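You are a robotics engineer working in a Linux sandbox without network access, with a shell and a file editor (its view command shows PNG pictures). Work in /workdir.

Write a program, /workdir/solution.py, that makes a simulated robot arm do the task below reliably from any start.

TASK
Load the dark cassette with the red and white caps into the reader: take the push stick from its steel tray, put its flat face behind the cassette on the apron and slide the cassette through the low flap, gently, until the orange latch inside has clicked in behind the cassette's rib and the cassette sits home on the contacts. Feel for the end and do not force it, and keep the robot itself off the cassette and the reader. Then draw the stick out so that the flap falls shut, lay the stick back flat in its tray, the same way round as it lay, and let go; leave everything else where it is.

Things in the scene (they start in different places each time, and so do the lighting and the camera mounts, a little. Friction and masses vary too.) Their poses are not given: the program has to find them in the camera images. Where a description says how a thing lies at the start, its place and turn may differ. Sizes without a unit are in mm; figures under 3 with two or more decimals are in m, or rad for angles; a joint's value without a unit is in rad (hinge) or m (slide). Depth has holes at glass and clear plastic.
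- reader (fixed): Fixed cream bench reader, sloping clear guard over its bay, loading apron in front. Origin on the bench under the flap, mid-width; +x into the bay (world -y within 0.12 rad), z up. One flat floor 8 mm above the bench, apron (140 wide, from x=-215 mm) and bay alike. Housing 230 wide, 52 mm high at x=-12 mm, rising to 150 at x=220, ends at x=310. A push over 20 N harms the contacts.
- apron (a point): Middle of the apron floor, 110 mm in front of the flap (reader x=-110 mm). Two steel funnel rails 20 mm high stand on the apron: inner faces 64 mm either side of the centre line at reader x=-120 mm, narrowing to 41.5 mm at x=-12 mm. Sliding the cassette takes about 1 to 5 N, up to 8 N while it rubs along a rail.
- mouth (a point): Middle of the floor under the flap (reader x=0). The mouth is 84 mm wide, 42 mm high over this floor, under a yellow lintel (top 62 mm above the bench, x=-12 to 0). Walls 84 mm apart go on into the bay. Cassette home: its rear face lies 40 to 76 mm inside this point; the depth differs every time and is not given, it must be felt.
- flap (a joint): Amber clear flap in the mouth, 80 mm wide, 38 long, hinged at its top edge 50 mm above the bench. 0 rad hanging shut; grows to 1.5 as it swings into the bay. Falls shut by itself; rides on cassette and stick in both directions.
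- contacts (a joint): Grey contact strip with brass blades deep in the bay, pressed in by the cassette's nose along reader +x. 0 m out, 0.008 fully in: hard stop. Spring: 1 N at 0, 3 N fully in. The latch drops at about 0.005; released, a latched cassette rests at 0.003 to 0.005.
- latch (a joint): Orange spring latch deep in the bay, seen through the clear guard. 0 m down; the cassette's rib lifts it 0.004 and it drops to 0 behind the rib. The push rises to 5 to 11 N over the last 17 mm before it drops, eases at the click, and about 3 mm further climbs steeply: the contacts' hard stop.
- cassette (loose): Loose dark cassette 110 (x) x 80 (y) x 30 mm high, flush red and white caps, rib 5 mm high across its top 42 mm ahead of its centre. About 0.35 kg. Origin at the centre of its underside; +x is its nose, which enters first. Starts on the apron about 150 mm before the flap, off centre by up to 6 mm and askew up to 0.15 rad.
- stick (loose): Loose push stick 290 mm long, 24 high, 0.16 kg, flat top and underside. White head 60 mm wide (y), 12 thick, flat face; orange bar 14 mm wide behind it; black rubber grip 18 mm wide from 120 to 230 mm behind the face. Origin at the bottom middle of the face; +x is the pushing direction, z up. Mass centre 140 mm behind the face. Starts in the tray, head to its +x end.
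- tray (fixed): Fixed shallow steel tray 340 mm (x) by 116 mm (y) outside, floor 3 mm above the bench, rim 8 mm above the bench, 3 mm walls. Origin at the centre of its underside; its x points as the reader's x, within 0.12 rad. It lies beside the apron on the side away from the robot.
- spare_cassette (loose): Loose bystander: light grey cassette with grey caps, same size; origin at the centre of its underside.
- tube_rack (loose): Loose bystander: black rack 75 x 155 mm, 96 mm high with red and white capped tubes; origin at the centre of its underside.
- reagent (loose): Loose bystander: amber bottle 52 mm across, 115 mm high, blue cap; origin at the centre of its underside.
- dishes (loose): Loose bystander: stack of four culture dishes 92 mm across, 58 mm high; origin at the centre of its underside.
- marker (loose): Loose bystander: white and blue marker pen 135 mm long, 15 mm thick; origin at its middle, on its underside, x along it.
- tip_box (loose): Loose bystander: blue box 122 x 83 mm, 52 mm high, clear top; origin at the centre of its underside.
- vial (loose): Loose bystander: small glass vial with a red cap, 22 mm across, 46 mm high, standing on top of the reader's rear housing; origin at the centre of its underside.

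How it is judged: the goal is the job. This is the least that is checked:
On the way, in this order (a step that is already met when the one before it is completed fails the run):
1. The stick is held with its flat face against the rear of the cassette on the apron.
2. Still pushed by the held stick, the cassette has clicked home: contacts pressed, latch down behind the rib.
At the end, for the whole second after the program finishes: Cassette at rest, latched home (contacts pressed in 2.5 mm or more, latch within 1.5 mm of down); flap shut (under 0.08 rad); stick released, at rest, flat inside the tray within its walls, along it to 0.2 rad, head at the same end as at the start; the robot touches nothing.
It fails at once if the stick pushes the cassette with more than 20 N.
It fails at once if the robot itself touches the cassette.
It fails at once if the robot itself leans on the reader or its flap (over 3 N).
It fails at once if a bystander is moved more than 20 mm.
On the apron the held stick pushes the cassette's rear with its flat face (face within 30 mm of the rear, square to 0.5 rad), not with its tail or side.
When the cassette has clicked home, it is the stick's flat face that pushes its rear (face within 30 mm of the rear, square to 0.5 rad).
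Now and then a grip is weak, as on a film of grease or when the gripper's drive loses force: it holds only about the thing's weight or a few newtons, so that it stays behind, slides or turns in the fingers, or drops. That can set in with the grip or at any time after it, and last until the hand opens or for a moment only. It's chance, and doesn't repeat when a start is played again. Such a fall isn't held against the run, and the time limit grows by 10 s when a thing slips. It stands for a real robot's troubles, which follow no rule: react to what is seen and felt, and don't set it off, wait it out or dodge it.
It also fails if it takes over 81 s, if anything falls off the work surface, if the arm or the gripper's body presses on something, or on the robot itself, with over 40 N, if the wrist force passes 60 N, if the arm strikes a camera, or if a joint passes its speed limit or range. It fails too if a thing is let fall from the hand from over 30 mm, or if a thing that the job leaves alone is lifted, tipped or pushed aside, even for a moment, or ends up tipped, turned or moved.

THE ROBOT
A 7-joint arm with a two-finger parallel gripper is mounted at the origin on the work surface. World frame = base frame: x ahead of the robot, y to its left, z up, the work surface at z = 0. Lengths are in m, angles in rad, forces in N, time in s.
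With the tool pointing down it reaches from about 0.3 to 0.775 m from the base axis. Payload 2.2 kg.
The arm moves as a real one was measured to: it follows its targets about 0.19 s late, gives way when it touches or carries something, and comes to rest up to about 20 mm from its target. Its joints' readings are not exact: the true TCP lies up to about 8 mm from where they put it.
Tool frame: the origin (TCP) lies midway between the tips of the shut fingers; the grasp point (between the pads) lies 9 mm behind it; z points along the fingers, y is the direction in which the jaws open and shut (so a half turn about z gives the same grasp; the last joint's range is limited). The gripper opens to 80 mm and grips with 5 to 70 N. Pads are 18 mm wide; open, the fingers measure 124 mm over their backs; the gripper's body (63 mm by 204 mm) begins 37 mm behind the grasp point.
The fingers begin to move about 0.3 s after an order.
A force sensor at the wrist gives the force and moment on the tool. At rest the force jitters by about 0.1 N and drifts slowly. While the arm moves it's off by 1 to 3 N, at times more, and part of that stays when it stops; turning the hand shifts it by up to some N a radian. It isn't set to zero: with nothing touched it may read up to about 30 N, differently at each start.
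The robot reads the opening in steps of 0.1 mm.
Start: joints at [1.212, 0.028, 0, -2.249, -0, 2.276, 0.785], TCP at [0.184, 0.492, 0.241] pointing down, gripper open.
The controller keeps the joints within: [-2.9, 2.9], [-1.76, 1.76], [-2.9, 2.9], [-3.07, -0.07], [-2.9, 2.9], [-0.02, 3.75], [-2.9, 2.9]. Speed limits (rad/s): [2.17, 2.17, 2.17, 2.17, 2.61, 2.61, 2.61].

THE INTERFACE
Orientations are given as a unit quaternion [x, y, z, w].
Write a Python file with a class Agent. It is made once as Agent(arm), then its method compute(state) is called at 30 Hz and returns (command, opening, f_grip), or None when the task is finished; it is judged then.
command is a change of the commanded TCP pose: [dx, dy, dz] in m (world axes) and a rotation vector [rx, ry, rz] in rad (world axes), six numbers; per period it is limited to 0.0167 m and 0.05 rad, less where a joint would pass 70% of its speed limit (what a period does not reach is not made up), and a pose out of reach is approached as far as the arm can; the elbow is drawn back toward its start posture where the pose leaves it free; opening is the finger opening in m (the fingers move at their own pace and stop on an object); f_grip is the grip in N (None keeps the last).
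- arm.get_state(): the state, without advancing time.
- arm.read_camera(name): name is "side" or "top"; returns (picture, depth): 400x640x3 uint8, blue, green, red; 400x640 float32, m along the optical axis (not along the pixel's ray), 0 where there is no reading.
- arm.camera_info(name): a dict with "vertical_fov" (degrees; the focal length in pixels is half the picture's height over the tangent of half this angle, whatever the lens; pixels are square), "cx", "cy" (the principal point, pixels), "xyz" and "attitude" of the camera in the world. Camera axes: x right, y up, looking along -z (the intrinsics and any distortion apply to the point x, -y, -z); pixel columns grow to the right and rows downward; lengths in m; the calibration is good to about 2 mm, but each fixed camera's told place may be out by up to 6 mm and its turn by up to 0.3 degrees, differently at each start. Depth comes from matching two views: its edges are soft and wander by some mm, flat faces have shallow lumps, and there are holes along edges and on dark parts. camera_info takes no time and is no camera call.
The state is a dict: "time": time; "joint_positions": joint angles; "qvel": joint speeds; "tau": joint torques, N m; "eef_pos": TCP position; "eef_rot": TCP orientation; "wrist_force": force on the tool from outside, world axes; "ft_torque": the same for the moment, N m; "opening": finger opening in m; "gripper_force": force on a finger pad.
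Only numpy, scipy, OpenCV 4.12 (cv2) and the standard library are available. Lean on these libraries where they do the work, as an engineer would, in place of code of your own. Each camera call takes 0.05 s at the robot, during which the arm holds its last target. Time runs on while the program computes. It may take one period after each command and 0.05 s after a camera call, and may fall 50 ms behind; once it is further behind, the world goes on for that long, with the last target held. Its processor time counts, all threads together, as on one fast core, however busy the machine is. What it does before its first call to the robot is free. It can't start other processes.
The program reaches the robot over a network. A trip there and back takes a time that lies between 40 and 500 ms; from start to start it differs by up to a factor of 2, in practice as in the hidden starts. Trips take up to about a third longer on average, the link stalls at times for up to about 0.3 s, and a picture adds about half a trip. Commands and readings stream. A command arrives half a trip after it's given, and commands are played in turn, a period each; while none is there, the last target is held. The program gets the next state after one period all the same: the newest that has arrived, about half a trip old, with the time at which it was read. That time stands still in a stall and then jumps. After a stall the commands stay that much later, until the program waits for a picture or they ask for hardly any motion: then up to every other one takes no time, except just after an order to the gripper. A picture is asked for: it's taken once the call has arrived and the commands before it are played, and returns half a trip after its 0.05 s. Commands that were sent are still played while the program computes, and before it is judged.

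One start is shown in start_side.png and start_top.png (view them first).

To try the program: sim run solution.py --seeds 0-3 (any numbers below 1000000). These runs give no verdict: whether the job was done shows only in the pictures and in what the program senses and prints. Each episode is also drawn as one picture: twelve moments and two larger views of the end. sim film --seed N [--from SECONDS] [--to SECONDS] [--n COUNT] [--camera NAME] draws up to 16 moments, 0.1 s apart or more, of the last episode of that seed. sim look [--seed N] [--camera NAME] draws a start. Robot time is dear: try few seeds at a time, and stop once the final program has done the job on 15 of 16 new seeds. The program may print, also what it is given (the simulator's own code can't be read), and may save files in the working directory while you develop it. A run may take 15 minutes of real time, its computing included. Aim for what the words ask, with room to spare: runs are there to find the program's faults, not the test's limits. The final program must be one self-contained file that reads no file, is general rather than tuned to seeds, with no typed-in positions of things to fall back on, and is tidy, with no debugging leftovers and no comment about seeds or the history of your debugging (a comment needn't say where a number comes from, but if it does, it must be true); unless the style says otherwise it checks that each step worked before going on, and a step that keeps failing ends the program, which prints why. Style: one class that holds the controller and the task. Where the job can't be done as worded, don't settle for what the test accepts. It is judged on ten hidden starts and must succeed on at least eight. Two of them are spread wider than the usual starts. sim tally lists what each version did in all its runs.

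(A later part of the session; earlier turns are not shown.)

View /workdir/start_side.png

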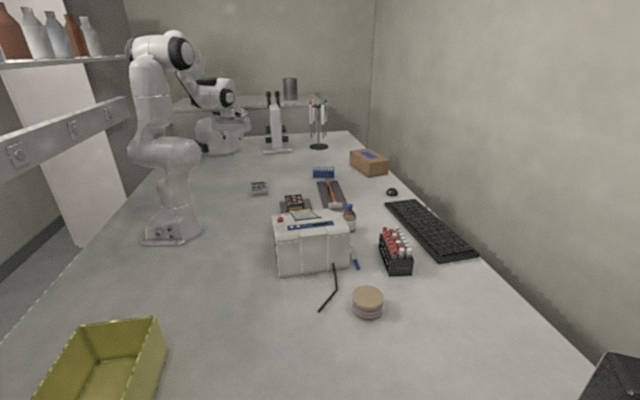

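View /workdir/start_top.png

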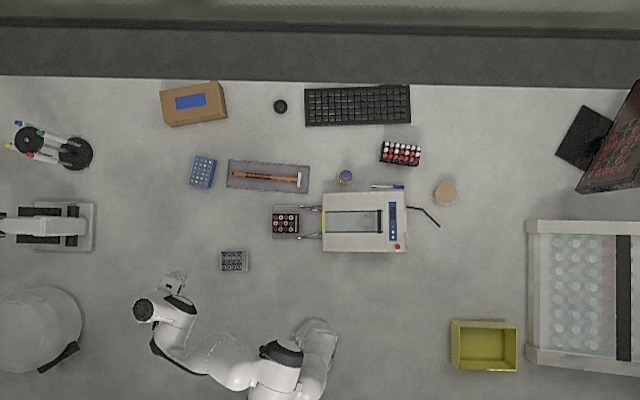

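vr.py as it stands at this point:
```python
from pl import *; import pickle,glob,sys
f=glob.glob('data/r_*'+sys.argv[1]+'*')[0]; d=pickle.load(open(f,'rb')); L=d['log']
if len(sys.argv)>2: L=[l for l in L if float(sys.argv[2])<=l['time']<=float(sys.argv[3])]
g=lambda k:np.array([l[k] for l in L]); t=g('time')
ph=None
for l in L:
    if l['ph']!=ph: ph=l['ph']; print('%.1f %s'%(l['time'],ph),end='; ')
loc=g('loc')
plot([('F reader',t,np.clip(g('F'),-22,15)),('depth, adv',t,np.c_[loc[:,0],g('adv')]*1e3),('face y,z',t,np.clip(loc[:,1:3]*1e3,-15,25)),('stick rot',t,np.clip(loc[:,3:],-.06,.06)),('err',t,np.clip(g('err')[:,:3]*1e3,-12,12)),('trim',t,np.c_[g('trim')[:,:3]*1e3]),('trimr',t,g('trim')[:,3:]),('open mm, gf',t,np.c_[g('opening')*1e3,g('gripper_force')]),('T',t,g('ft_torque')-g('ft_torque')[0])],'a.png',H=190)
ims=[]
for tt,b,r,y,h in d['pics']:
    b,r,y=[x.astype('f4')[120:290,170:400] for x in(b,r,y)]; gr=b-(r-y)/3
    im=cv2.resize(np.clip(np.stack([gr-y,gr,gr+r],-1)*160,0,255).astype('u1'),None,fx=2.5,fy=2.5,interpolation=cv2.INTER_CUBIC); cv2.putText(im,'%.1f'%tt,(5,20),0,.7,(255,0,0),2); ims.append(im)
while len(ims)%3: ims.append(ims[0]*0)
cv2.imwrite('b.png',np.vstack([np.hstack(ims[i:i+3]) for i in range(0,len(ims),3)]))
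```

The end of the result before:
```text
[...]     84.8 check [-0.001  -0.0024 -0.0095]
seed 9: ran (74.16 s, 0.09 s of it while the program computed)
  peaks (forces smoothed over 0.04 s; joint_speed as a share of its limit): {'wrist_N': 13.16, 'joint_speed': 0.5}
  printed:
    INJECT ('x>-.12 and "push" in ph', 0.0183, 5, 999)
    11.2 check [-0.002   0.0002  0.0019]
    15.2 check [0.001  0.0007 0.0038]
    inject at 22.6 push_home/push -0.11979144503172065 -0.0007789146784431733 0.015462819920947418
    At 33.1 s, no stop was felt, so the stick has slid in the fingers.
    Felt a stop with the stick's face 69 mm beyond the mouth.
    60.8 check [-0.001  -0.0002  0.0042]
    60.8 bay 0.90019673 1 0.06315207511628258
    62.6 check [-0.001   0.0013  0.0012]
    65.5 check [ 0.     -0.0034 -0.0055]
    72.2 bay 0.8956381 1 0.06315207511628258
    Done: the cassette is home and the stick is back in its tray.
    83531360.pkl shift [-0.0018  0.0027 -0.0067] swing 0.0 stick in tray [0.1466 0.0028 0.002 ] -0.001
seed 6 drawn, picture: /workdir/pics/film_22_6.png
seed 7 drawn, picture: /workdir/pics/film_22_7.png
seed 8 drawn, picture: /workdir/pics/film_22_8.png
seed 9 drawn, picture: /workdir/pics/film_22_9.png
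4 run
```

```bash
cd /workdir; ls -t data | head -8; f=$(ls -t data/r_* | xargs -n1 basename | head -4 | grep -v -e 83909842 -e 82746316 -e 83531360 | cut -c3-10); echo $f; python3 vr.py $f; sim film --seed 8 --from 11 --to 30 --n 16 --camera top
```

View /workdir/a.png

View /workdir/b.png

```text
r_83792677.pkl
r_83531360.pkl
r_83909842.pkl
r_82746316.pkl
lock3
lock2
lock1
lock0
83792677
0.0 pick/move; 3.5 pick/settle; 4.7 pick/probe_tray_floor; 6.4 pick/move; 6.8 pick/settle; 8.3 pick/set_fingers; 9.4 line_up/lift; 11.5 line_up/move; 13.4 line_up/settle; 14.3 line_up/check_stick; 14.8 let_go/wait; 15.3 let_go/lay_down; 18.4 let_go/set_fingers; 19.3 stand_aside/move; 20.9 stand_aside/wait; 21.3 pick/move; 23.1 pick/settle; 24.0 pick/lower; 25.7 pick/settle; 26.1 pick/set_fingers; 27.1 line_up/move; 27.5 line_up/settle; 28.4 let_go/wait; 28.9 let_go/set_fingers; 30.0 stand_aside/move; 31.4 stand_aside/wait; 31.8 pick/move; 33.6 pick/settle; 35.1 pick/lower; 36.9 pick/settle; 37.3 pick/set_fingers; 38.2 line_up/move; 38.6 line_up/settle; 40.4 push_home/push; 54.6 let_go/wait; 55.1 let_go/lay_down; 56.4 let_go/set_fingers; 57.4 stand_aside/move; 59.7 stand_aside/wait; 60.1 pick/move; 62.7 pick/settle; 63.5 pick/lower; 65.2 pick/settle; 65.7 pick/set_fingers; 66.6 line_up/move; 67.0 line_up/settle; 69.0 push_home/push; 75.9 push_home/draw_back; 79.6 push_home/check_stick; 80.1 carry_to_tray/lift; 81.8 carry_to_tray/move; 83.2 carry_to_tray/settle; 84.4 carry_to_tray/check_stick; 84.8 carry_to_tray/move; 85.2 let_go/wait; 85.8 let_go/lay_down; 88.2 let_go/set_fingers; 89.0 stand_aside/move; picture: /workdir/pics/part_0_8.png
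xargs: basename: terminated by signal 13
```

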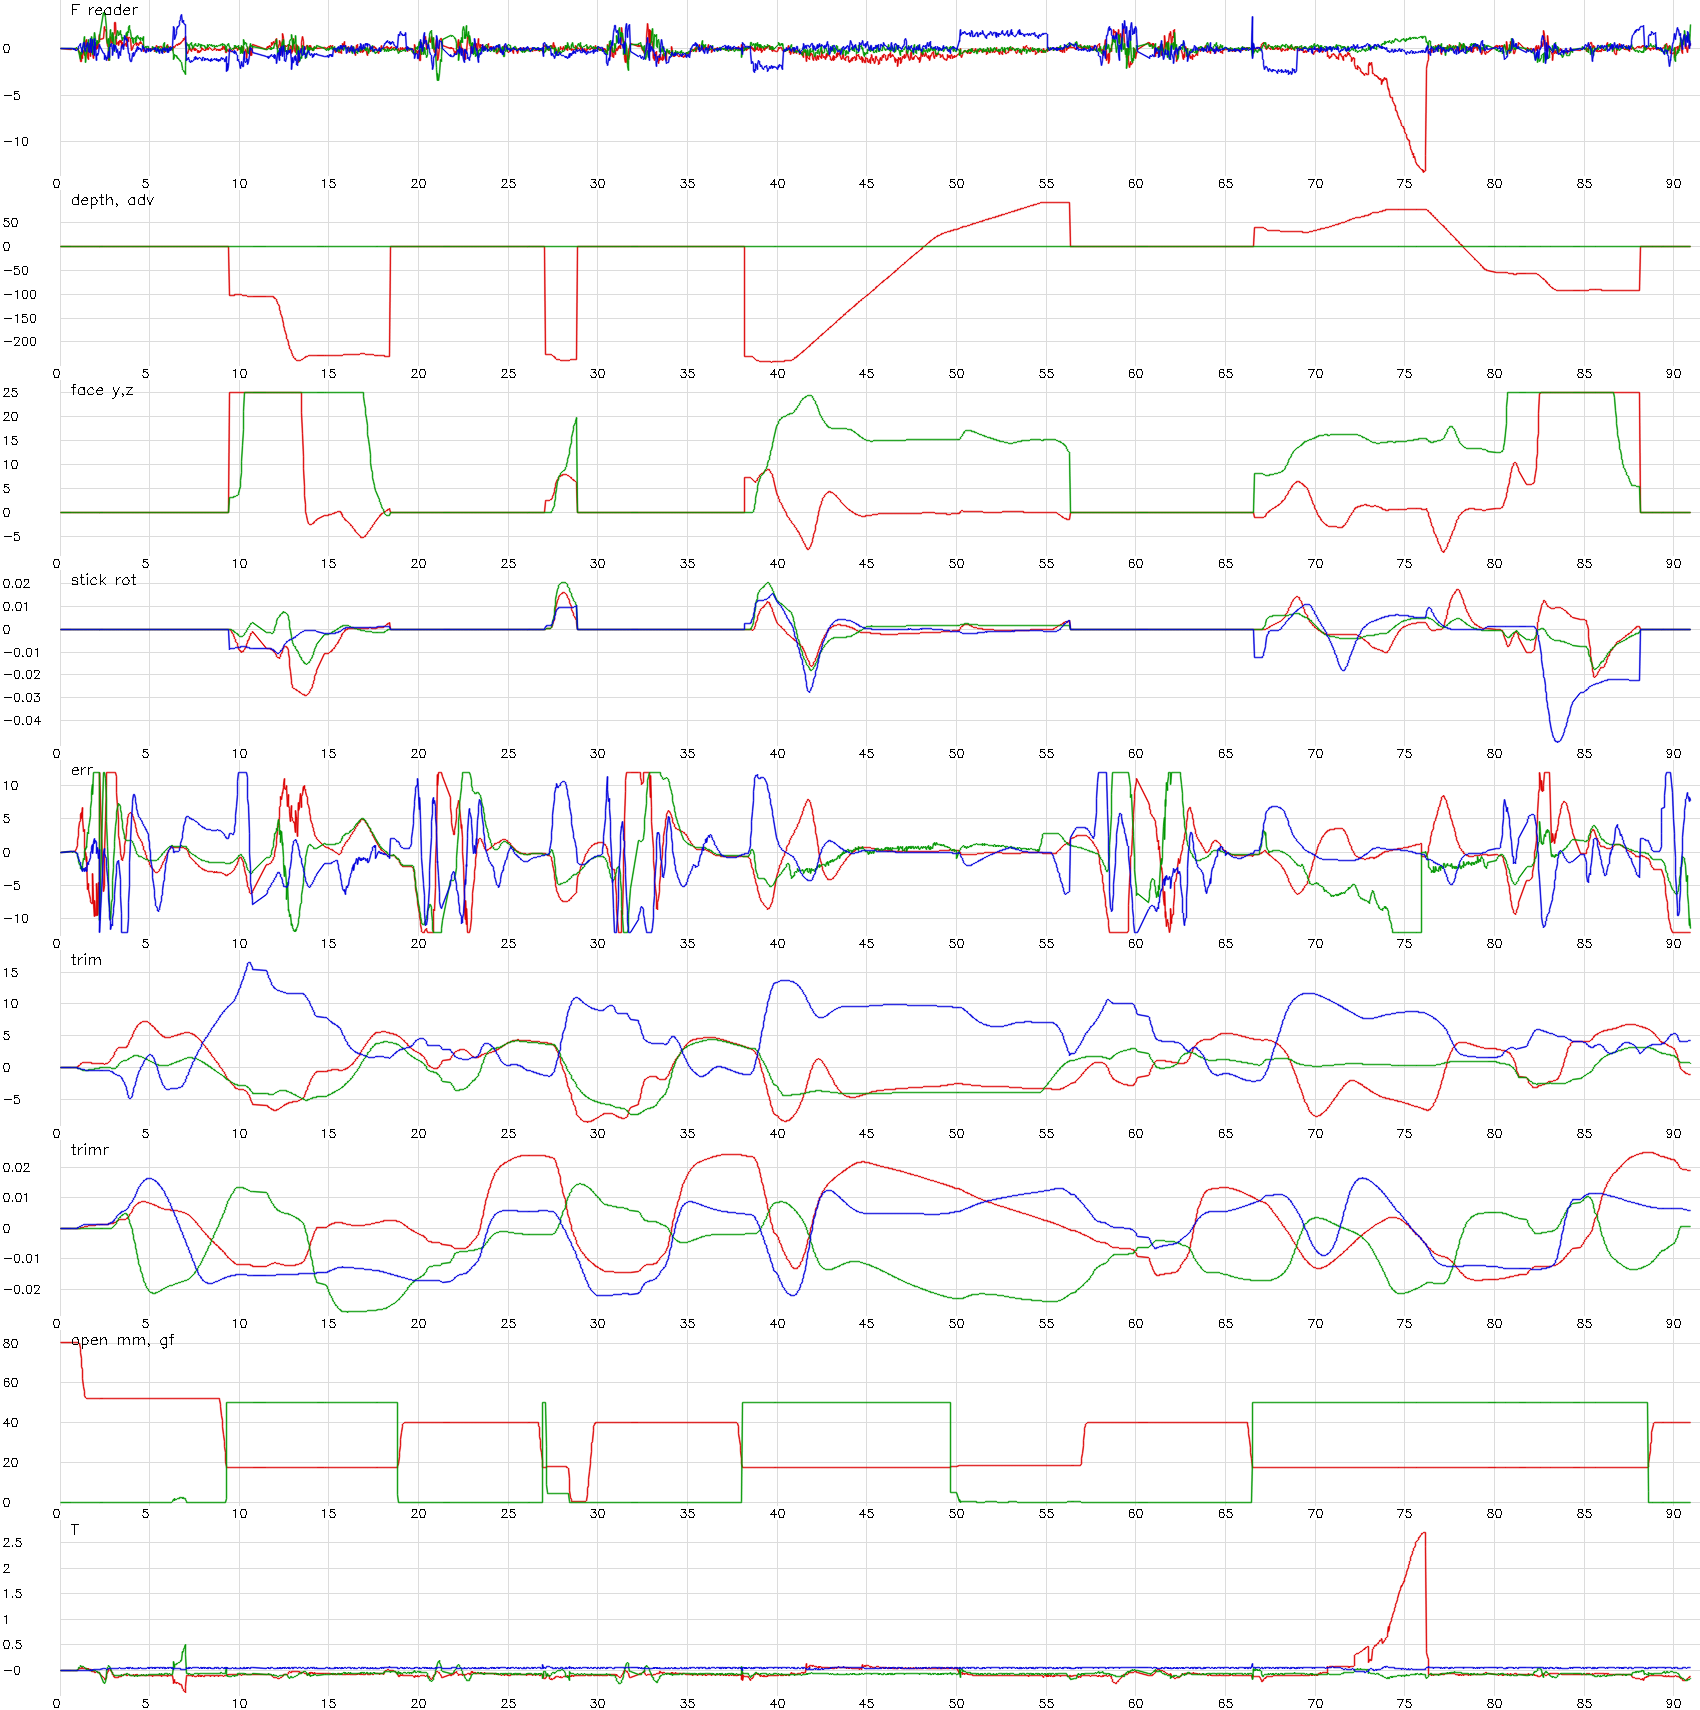

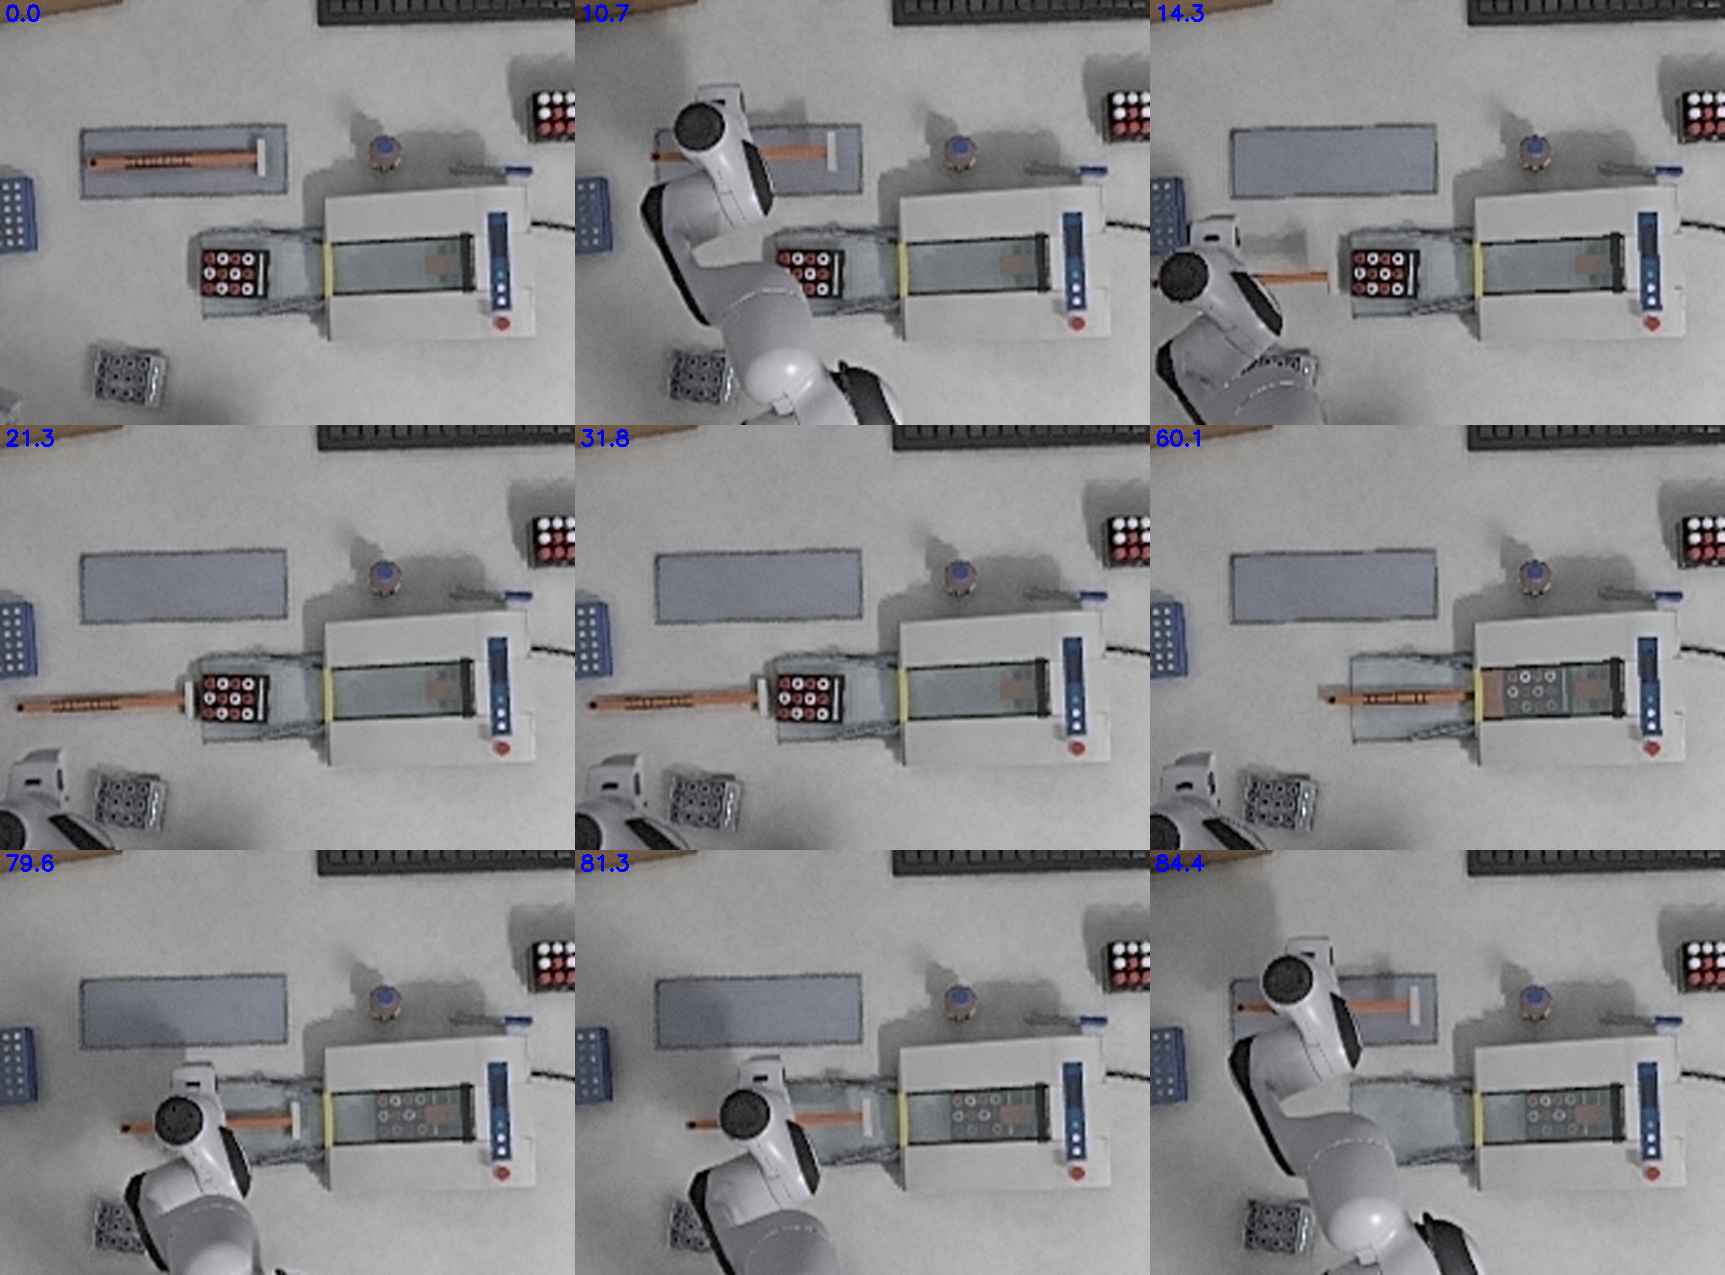

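```bash
cd /workdir; cat > vh.py <<'E'
import pickle,glob,sys,warnings; warnings.simplefilter('ignore')
exec(open('solution.py').read())
np.set_printoptions(precision=0,suppress=True,linewidth=220)
out=[];E=[]
for f in sorted(glob.glob('data/r_*')):
    d=pickle.load(open(f,'rb')); a=Agent(None); a.cam_p,a.cam_R,a.focal,a.centre=d['cam']; rd=Pose(d['reader'][0],Rotation.from_quat(d['reader'][1]))
    for t,*ims in d['pics']:
        l=[l for l in d['log'] if l['time']>t+.01][:1]
        if not l or np.isnan(l[0]['loc'][0]): continue
        loc=l[0]['loc']; k=Pose(a.to_world(rd,loc[:3]),rd.R*Rotation.from_rotvec(loc[3:]))
        a.bright,a.redness,a.yellowness,a.height=[i.astype('f4') for i in ims]
        G=a.grid(np.arange(-.1,.02,.001),np.arange(-.04,.04,.001),.024)
        h=a.sample(a.height,k,G)-k.p[2]-.024
        im=cv2.applyColorMap(np.clip(np.nan_to_num(h,nan=-1)*2000+170,0,255).astype('u1'),cv2.COLORMAP_JET); im[np.isnan(h)]=0; out.append(cv2.resize(im,None,fx=2,fy=2))
        bar=np.nanmax(h[25:85,30:51],1); head=np.nanmax(h[84:104,18:62],0)
        e=[k.p[2],np.nanmedian(bar),np.nanpercentile(bar,80),np.nanmedian(head),np.nanpercentile(head,80),np.nanpercentile(np.r_[head,bar],75)]; E.append(e); print(np.array(e)*1e3)
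E=np.array(E)*1e3; print(E[E[:,0]>50].mean(0),E[E[:,0]>50].std(0)*10,E[E[:,0]<50].mean(0))
while len(out)%11: out.append(out[0]*0)
cv2.imwrite('b.png',np.vstack([np.hstack(out[i:i+11]) for i in range(0,len(out),11)]))
E
python3 vh.py
```

View /workdir/b.png

```text
[63. -7. -2. -9. -5. -4.]
[71. -4. -1. -3. -1. -2.]
[16.  2.  3. -1.  2.  2.]
[72. -5. -3. -7. -4. -4.]
[63. -4. -2. -7. -3. -3.]
[72. -3. -0. -0.  2.  1.]
[17.  3.  4.  2.  4.  4.]
[72. -4. -0. -5. -3. -2.]
[62. -3. -1. -9. -4. -2.]
[72. -2.  1. -3. -1. -1.]
[13.  0.  2. -4. -2.  1.]
[65. -2. -0. -4. -2. -1.]
[70. -3. -1. -7. -5. -2.]
[71. -1.  1. -2. -0. -0.]
[69. -0.  2.  1.  2.  2.]
[12. -3. -2. -0.  2. -1.]
[66. -6. -5. -8. -4. -5.]
[68. -5. -1. -4. -0. -1.]
[72. -5. -1. -3.  3. -1.]
[12. -2. -1. -2.  1. -1.]
[66. -7. -5. -8. -5. -5.]
[70. -5. -3. -7. -1. -3.]
[69. -3. -1. -6. -4. -2.]
[71. -1.  1.  3.  4.  3.]
[11.  2.  4.  1.  2.  3.]
[65. -3. -0. -3. -1. -1.]
[70. -6. -3. -9. -5. -4.]
[74. -3. -0. -4.  0. -0.]
[72. -5.  2.  1.  2.  2.]
[12. -2.  2. -1.  1.  1.]
[64. -4. -2. -5. -3. -3.]
[70. -7. -6. -6. -3. -5.]
[ 72. -13. -10.  -6.  -5.  -6.]
[65. -5. -3. -6. -3. -3.]
[ 70. -10.  -7.  -5.  -3.  -5.]
[12. -0.  1.  0.  3.  1.]
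[65. -2. -0. -0.  3.  0.]
[69. -4. -2. -5. -2. -2.] [34. 27. 27. 31. 28. 23.] [13.  0.  2. -1.  2.  1.]
```

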